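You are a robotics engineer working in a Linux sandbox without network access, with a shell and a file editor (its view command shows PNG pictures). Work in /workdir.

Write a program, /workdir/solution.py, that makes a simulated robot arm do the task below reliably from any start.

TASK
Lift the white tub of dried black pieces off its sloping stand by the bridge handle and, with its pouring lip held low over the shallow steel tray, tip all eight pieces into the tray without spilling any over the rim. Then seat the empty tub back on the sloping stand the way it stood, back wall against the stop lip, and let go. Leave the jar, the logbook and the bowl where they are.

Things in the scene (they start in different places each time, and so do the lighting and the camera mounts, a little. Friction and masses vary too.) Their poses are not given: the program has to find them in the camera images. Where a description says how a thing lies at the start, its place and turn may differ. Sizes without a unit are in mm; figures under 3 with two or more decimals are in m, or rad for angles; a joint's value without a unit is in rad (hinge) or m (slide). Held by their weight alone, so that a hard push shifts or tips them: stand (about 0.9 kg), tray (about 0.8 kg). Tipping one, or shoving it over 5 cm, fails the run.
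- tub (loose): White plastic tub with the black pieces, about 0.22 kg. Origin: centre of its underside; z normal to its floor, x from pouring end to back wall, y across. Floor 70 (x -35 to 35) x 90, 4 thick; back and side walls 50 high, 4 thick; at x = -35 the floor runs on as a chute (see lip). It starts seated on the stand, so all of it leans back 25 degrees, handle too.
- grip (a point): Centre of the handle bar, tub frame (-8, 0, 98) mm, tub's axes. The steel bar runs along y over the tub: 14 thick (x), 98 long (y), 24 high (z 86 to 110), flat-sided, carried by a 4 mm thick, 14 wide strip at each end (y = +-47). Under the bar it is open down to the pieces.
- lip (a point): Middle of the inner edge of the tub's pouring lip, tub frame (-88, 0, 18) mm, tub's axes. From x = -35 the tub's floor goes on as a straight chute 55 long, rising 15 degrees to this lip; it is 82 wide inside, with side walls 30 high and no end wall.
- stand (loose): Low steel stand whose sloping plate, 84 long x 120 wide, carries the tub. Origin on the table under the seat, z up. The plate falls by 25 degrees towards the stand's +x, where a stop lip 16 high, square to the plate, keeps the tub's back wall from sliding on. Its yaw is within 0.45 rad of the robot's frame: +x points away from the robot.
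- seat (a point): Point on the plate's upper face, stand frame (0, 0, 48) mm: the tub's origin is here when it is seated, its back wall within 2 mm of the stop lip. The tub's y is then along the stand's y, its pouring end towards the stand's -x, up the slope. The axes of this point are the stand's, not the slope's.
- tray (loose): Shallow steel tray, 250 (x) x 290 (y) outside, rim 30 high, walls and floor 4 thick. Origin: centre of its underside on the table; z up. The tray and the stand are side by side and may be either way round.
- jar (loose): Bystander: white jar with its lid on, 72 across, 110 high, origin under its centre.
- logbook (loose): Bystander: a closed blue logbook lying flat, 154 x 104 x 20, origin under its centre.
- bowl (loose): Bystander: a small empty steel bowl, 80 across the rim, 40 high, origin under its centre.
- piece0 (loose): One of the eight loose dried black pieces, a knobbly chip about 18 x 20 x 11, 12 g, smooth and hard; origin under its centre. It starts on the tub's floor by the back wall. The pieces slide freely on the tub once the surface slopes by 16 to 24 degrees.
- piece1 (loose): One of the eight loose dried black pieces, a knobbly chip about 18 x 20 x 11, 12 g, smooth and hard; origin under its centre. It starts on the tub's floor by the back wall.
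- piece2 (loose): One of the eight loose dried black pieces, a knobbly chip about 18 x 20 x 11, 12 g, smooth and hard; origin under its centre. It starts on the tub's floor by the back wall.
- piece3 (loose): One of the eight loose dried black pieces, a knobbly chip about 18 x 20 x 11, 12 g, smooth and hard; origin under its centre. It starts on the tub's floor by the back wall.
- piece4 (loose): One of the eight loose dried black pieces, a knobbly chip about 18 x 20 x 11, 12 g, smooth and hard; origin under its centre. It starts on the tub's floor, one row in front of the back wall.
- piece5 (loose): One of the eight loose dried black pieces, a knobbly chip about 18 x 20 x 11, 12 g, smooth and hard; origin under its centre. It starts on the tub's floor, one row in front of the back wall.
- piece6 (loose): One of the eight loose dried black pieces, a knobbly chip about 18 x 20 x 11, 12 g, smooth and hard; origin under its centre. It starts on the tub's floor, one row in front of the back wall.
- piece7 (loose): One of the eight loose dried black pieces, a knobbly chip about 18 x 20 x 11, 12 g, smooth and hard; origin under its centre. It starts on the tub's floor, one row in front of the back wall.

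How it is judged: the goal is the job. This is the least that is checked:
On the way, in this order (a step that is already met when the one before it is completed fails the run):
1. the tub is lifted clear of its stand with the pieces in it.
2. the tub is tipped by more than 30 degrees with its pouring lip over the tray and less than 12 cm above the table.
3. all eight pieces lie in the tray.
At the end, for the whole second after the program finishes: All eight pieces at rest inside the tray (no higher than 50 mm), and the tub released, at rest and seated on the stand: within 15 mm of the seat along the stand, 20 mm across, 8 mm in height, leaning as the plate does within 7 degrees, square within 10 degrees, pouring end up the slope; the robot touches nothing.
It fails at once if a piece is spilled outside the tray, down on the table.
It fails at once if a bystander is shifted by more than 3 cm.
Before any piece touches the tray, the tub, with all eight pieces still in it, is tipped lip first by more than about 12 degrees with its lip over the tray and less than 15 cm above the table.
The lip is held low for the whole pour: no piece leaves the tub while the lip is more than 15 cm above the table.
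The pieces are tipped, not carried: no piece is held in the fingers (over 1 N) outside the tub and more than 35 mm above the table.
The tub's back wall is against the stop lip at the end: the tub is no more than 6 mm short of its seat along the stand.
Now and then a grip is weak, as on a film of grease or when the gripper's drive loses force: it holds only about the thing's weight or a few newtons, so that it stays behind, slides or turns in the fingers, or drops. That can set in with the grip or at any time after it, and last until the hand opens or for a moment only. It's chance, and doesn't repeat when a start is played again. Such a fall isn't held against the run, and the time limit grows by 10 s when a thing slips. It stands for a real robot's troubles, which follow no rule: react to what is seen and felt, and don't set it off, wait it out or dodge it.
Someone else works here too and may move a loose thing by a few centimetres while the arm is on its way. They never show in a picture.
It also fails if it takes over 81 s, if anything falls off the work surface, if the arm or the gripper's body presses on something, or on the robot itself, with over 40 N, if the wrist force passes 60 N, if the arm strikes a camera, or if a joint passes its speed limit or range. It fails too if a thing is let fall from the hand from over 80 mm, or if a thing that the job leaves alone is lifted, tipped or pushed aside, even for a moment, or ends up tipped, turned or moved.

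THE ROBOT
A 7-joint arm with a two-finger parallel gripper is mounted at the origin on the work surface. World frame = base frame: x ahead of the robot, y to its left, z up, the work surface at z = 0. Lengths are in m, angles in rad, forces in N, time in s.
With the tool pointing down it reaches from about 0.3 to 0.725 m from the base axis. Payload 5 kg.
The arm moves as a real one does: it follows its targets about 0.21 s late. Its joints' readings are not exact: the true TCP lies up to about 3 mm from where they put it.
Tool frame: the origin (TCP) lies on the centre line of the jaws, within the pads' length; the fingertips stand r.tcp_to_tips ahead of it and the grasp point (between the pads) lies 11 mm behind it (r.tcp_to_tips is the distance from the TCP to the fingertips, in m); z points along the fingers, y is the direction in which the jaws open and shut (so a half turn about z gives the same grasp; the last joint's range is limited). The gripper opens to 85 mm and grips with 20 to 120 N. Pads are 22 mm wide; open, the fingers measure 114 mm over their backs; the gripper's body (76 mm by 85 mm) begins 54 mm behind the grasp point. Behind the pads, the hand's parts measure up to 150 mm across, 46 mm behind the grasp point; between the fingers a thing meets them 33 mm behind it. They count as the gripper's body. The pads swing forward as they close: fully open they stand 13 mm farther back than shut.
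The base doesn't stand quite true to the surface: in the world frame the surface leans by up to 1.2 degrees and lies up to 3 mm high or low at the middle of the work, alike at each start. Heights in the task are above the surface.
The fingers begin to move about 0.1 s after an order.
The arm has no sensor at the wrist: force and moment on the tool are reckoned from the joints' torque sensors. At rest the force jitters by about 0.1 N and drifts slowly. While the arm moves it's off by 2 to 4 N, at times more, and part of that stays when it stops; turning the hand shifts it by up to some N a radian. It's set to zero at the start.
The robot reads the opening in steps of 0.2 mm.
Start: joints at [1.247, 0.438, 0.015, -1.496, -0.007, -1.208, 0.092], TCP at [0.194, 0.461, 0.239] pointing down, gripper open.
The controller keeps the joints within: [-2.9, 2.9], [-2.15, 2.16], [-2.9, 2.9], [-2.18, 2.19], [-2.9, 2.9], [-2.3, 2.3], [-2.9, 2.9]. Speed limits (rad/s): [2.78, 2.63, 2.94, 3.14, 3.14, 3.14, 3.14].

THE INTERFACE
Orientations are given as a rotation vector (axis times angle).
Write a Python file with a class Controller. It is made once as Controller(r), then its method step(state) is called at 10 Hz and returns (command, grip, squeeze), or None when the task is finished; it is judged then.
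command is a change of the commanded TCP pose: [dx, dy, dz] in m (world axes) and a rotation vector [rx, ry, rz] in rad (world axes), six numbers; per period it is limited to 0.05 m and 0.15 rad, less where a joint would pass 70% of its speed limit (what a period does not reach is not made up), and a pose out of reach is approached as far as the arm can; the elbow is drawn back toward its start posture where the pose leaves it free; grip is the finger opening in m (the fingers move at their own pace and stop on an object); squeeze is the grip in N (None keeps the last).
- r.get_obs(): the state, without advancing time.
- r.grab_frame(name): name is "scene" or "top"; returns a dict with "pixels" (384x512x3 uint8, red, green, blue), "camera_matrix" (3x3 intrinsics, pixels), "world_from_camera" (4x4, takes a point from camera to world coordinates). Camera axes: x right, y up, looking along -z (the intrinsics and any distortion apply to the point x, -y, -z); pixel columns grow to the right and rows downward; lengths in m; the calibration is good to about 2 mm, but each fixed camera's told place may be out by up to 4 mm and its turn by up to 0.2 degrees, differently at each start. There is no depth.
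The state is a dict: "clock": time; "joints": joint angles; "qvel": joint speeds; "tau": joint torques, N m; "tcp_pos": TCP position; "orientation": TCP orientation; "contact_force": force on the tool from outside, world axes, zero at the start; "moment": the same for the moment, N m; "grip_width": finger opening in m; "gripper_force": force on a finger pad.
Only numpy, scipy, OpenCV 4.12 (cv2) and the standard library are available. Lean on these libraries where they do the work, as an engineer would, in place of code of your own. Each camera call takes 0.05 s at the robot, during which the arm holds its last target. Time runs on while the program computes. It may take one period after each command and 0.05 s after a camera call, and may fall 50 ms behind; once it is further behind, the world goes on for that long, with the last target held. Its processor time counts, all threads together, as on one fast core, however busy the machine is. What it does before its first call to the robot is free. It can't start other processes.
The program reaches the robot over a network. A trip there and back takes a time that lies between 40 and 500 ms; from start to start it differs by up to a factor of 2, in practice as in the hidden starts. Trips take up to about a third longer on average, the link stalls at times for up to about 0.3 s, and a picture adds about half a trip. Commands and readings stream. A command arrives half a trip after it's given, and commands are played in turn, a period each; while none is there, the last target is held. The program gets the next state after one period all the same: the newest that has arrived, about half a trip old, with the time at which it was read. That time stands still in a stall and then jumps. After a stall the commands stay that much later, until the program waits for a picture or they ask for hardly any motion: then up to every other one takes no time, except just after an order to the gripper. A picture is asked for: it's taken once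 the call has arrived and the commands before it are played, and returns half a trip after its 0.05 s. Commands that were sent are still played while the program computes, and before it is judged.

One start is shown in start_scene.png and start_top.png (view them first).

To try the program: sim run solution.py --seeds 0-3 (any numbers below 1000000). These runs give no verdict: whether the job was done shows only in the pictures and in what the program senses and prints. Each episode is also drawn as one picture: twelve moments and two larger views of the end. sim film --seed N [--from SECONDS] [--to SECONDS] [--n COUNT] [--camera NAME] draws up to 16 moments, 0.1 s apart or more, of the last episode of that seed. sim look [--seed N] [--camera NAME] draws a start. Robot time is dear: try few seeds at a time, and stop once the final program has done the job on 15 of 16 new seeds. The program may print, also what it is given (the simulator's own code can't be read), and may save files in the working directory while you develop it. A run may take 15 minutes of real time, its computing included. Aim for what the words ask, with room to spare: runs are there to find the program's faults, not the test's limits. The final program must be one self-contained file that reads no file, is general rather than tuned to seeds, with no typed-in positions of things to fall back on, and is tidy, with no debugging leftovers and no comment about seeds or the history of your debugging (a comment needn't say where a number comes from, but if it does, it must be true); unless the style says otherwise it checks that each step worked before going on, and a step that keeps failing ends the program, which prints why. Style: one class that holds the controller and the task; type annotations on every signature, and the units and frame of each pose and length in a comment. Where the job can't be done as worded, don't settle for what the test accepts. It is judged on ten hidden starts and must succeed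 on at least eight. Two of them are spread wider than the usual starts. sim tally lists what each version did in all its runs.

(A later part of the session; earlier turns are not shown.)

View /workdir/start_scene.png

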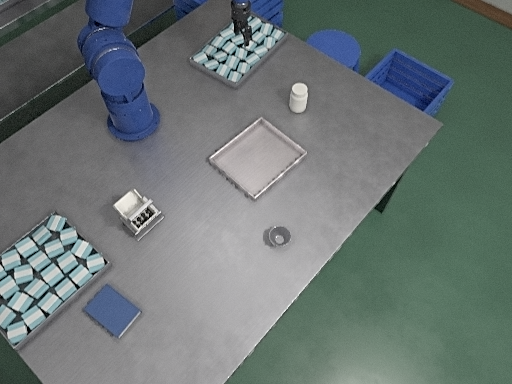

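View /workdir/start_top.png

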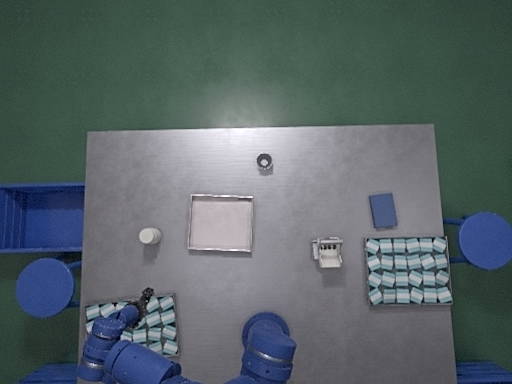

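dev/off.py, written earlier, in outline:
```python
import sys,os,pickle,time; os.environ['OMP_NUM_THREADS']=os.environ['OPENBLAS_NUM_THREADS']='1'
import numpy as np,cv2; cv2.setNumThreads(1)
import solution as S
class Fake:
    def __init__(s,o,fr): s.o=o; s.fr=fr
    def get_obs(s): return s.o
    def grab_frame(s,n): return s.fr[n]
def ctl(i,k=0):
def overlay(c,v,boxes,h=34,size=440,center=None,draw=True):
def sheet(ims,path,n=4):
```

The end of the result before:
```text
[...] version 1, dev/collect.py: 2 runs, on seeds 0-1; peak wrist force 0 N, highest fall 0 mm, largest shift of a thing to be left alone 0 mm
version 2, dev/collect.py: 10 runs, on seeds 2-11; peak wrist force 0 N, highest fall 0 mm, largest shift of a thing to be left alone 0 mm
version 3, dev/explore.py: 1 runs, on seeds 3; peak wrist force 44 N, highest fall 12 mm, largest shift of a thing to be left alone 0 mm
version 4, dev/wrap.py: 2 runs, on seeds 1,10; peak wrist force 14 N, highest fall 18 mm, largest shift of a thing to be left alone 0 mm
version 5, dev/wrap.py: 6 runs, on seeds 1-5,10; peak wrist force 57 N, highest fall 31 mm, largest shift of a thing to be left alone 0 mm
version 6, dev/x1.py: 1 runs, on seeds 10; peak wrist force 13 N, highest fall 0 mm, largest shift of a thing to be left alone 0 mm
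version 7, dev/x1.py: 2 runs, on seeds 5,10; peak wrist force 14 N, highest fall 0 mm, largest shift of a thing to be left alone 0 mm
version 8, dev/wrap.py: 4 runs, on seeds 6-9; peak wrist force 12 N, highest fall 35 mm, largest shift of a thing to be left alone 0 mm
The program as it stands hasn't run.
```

```bash
cd /workdir && ls pics | tail -30; ls logs; ls dev; sim --help 2>&1 | head -30
```

View /workdir/pics/film_28_8.png

```text
film_13_3.png
film_14_10.png
film_15_1.png
film_16_10.png
film_17_1.png
film_18_10.png
film_19_10.png
film_20_5.png
film_24_2.png
film_24_3.png
film_24_4.png
film_24_5.png
film_28_6.png
film_28_7.png
film_28_8.png
film_28_9.png
look_1.png
part_0_10.png
0512_0.pkl
655e_0.pkl
7c2b_0.pkl
a661_0.pkl
a661_1.pkl
a661_2.pkl
a661_3.pkl
b20f_0.pkl
b284_0.pkl
be92_0.pkl
ce09_0.pkl
ce09_1.pkl
d086_0.pkl
d5ce_0.pkl
d5ce_1.pkl
collect.py
crops.py
explore.py
geo.py
kin.py
kin2.py
lg.py
off.py
old1.py
show.py
t1.py
t2.py
t3.py
t4.py
t5.py
t6.py
t7.py
t8.py
t9.py
vis0.py
wrap.py
x1.py
usage: sim [-h] {run,look,film,tally} ...

positional arguments:
  {run,look,film,tally}

options:
  -h, --help            show this help message and exit
```

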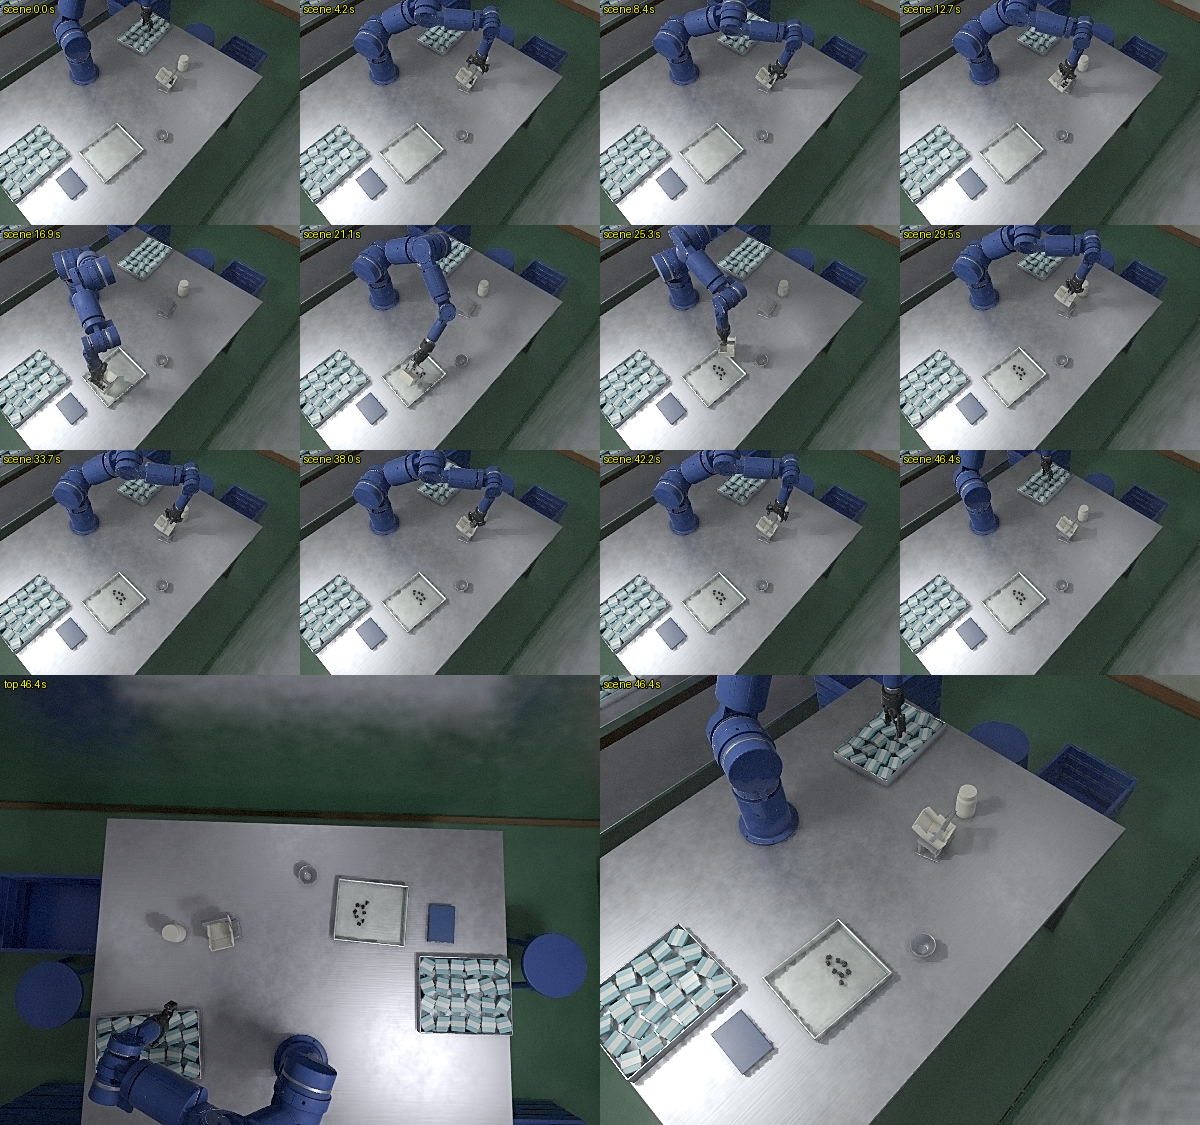

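```bash
cd /workdir && cat > dev/t10.py <<'E'
from off import *
ims=[]
for n in ['d086_0','be92_0','b284_0','7c2b_0','b20f_0','0512_0','655e_0','ce09_0']:
    L=looks(n)
    print(n,[p for p,_ in L])
    for ph,c in L:
        if not ph.startswith('_seat'): continue
        v=c._look(); past=c._past(c._held(),v)
        r=[]
        for vs in (past,past[:1]):
            f,q=c._find(vs,c.stand_model,c.stand,0.06,0.3)
            r.append(((c._difference(c.stand,f)[[0,1,5]]*[1000,1000,57]).round(0),round(float(q),2)))
        print('  ',r,[round(c._count_pieces([x],c._held()@c.tub_model,2),1) for x in v])
        ims+= [overlay(c,past[0],c.stand@c.stand_model,h=30,size=300,draw=False),overlay(c,v[0],c._held()@c.tub_model,h=30,size=300,draw=False)]
sheet(ims,'/workdir/pics/t10.png',4)
E
cd dev && python t10.py
```

```text
d086_0 ['_first_survey', '_pick_up/_straddle/_follow_tub', '_pick_up/_straddle/_follow_tub', '_pour', '_seat', '_survey']
   [(array([-4.,  5.,  1.]), 0.18), (array([4., 3., 1.]), 0.18)] [0.0, 0.0]
be92_0 ['_first_survey', '_pick_up/_straddle/_follow_tub', '_pick_up/_straddle/_follow_tub', '_pour', '_seat', '_survey']
   [(array([-2., -6., -0.]), 0.48), (array([-2., -8., -0.]), 0.51)] [0.0, np.float64(0.9)]
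b284_0 ['_first_survey', '_pick_up/_straddle/_follow_tub', '_pick_up/_straddle/_follow_tub', '_pour', '_seat', '_survey']
   [(array([-6.,  9., -2.]), 0.21), (array([-3., -1., -1.]), 0.27)] [0.0, 0.0]
7c2b_0 ['_first_survey', '_pick_up/_straddle/_follow_tub', '_pick_up/_straddle/_follow_tub', '_pour', '_seat', '_survey']
   [(array([-2., -1.,  1.]), 0.34), (array([-2., -1.,  1.]), 0.34)] [0.0, 0.0]
b20f_0 ['_first_survey', '_pick_up/_straddle/_tub_was_moved', '_pick_up/_straddle/_tub_was_moved', '_pour', '_seat', '_survey']
   [(array([-3.,  0., -1.]), 0.36), (array([-2., -0., -1.]), 0.34)] [0.0, 0.0]
0512_0 ['_first_survey', '_pick_up/_straddle/_tub_was_moved', '_pick_up/_straddle/_tub_was_moved', '_pour', '_seat', '_survey']
   [(array([-2.,  2., -0.]), 0.56), (array([-2.,  2., -0.]), 0.6)] [0.0, 0.0]
655e_0 ['_first_survey', '_pick_up/_straddle/_tub_was_moved', '_pick_up/_straddle/_tub_was_moved', '_pour', '_seat', '_survey']
   [(array([-5., -5., -1.]), 0.26), (array([-5., -6., -0.]), 0.25)] [0.0, 0.0]
ce09_0 ['', '_straddle/_tub_was_moved', '_straddle/_tub_was_moved', '', '', '', '']
```

View /workdir/pics/t10.png

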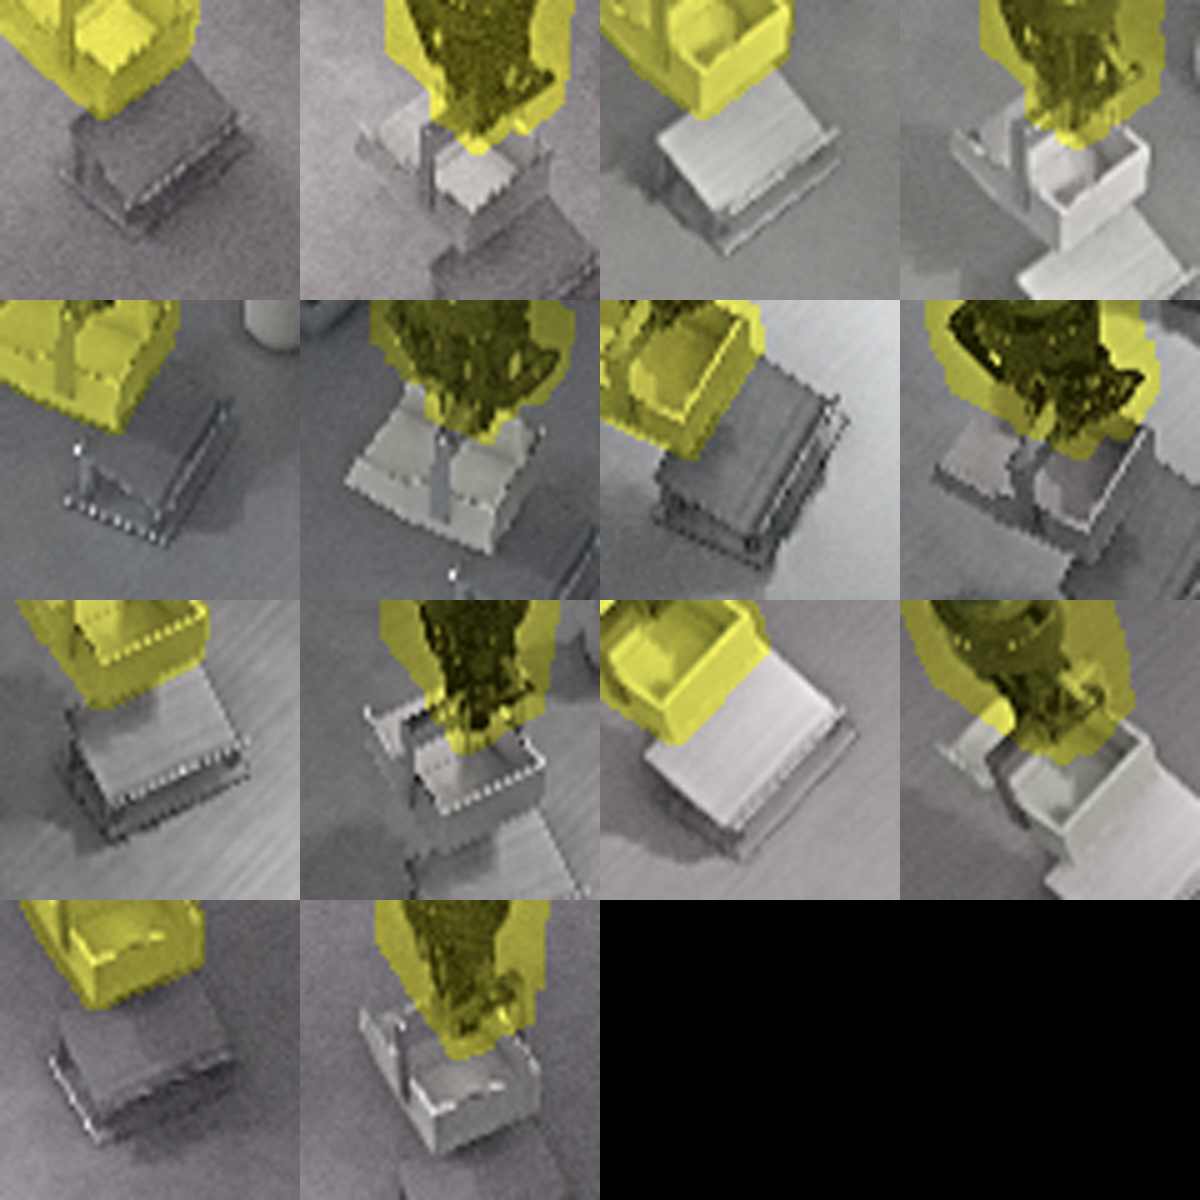

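```bash
cd /workdir && cat > dev/t11.py <<'E'
from off import *
def share(c,v,b):
    w=c._window(v,b,0); f,_=c._render(v,b,w,1); return round(float(v['free'][w][f>0].mean()),2)
for n in ['d086_0','be92_0','b284_0','7c2b_0','b20f_0','0512_0','655e_0']:
    L=looks(n); out=[]
    for ph,c in L[1:]:
        v=c._look()
        if 'straddle' in ph: out.append(('tub',[share(c,x,c.stand@c.loaded_stand_model) for x in v]))
        if ph=='_pour': 
            out.append(('tray',[share(c,x,c.tray@c.tray_model) for x in c._past(c._held(),v)],'held',[share(c,x,c._held()@c.tub_model) for x in v],round(c._slip(v)*1000)))
        if ph=='_seat': out.append(('stand',[share(c,x,c.stand@c.stand_model) for x in c._past(c._held(),v)],'held',[share(c,x,c._held()@c.tub_model) for x in v],round(c._slip(v)*1000)))
    print(n,out)
    log,_=pickle.load(open(f'/workdir/logs/{n}.pkl','rb'))
    r=[(round(s['clock'],1),round(s['grip_width']*1000,1),round(s['gripper_force'],1)) for s,*_ in log if s['gripper_force']>30]
    print('    ',r[:6],r[6::25])
E
cd dev && python t11.py
```

```text
d086_0 [('tub', [0.94, 0.51]), ('tub', [0.72, 0.35]), ('tray', [0.63, 0.39], 'held', [0.61, 0.0], 7), ('stand', [0.92, 0.45], 'held', [0.72, 0.34], 3)]
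     [(11.1, 12.7, 79.5), (11.2, 12.7, 77.9), (11.3, 12.7, 78.3), (11.4, 12.7, 78.2), (11.5, 12.7, 77.9), (11.6, 12.7, 77.9)] [(11.7, 12.7, 77.9), (14.2, 12.7, 77.9), (17.6, 12.7, 77.9), (20.1, 12.5, 83.7), (22.6, 12.5, 83.6), (25.1, 12.5, 83.6), (28.5, 12.5, 83.6), (31.0, 12.5, 83.6)]
be92_0 [('tub', [0.94, 0.29]), ('tub', [0.7, 0.11]), ('tray', [0.63, 0.36], 'held', [0.56, 0.0], 7), ('stand', [0.93, 0.46], 'held', [0.72, 0.34], 2)]
     [(10.8, 12.7, 78.9), (10.9, 12.7, 78.7), (11.0, 12.7, 78.8), (11.1, 12.7, 78.8), (11.2, 12.7, 78.5), (11.3, 12.7, 78.5)] [(11.4, 12.7, 78.5), (13.9, 12.7, 78.5), (17.3, 12.7, 78.5), (19.8, 12.7, 86.0), (22.3, 12.7, 85.9), (24.8, 12.7, 85.9), (27.9, 12.7, 85.9), (30.4, 12.7, 85.9)]
b284_0 [('tub', [0.99, 0.5]), ('tub', [0.83, 0.36]), ('tray', [0.64, 0.51], 'held', [0.6, 0.17], 18), ('stand', [0.89, 0.41], 'held', [0.79, 0.3], 4)]
     [(10.4, 12.7, 80.6), (10.5, 12.7, 80.8), (10.6, 12.7, 80.7), (10.7, 12.7, 80.8), (10.8, 12.5, 80.0), (10.9, 12.5, 80.0)] [(11.0, 12.5, 80.0), (13.5, 12.5, 80.0), (16.9, 12.5, 80.0), (19.4, 12.5, 80.8), (21.9, 12.5, 86.0), (24.4, 12.5, 85.9), (26.9, 12.5, 85.9), (30.1, 12.5, 85.9), (32.6, 12.5, 85.9)]
7c2b_0 [('tub', [0.82, 0.19]), ('tub', [0.66, 0.26]), ('tray', [0.63, 0.28], 'held', [0.68, 0.21], 0), ('stand', [0.87, 0.0], 'held', [0.65, 0.02], 0)]
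     [(11.8, 12.4, 80.1), (11.9, 12.4, 80.3), (12.0, 12.5, 80.5), (12.1, 12.5, 80.5), (12.2, 12.4, 80.0), (12.3, 12.4, 80.1)] [(12.4, 12.4, 80.0), (14.9, 12.4, 80.0), (18.2, 12.4, 80.0), (20.7, 12.4, 85.3), (23.2, 12.4, 85.2), (26.3, 12.4, 85.2), (28.8, 12.4, 85.2), (31.3, 12.4, 85.2)]
b20f_0 [('tub', [0.82, 0.21]), ('tub', [0.59, 0.05]), ('tray', [0.64, 0.39], 'held', [0.46, 0.0], 0), ('stand', [0.94, 0.48], 'held', [0.72, 0.29], 3)]
     [(10.9, 12.7, 80.0), (11.0, 12.7, 79.0), (11.1, 12.7, 79.0), (11.2, 12.7, 79.0), (11.3, 12.7, 78.8), (11.4, 12.7, 78.8)] [(11.5, 12.7, 78.8), (14.0, 12.7, 78.8), (17.4, 12.7, 78.8), (19.9, 12.5, 83.7), (22.4, 12.5, 83.6), (24.9, 12.5, 83.6), (28.2, 12.5, 83.6), (30.7, 12.5, 83.6)]
0512_0 [('tub', [0.65, 0.13]), ('tub', [0.51, 0.13]), ('tray', [0.64, 0.28], 'held', [0.64, 0.13], 7), ('stand', [0.91, 0.07], 'held', [0.62, 0.0], 5)]
     [(11.4, 12.4, 80.0), (11.5, 12.4, 80.2), (11.6, 12.4, 80.3), (11.7, 12.4, 80.0), (11.8, 12.4, 80.0), (11.9, 12.4, 80.0)] [(12.0, 12.4, 79.9), (14.5, 12.4, 80.0), (17.8, 12.4, 79.9), (20.3, 12.2, 84.8), (22.8, 12.2, 84.7), (25.9, 12.2, 84.7), (28.4, 12.2, 84.7), (30.9, 12.2, 84.7)]
655e_0 [('tub', [0.69, 0.02]), ('tub', [0.5, 0.03]), ('tray', [0.66, 0.41], 'held', [0.5, 0.0], 13), ('stand', [0.95, 0.48], 'held', [0.7, 0.22], 4)]
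     [(10.6, 12.7, 79.8), (10.7, 12.7, 79.7), (10.8, 12.7, 79.8), (10.9, 12.7, 79.1), (11.0, 12.7, 78.9), (11.1, 12.7, 78.9)] [(11.2, 12.7, 78.9), (13.7, 12.7, 78.9), (16.9, 12.7, 78.9), (19.4, 12.7, 81.8), (21.9, 12.7, 81.7), (24.4, 12.7, 81.7), (27.5, 12.7, 81.7), (29.9, 12.7, 81.7)]
```

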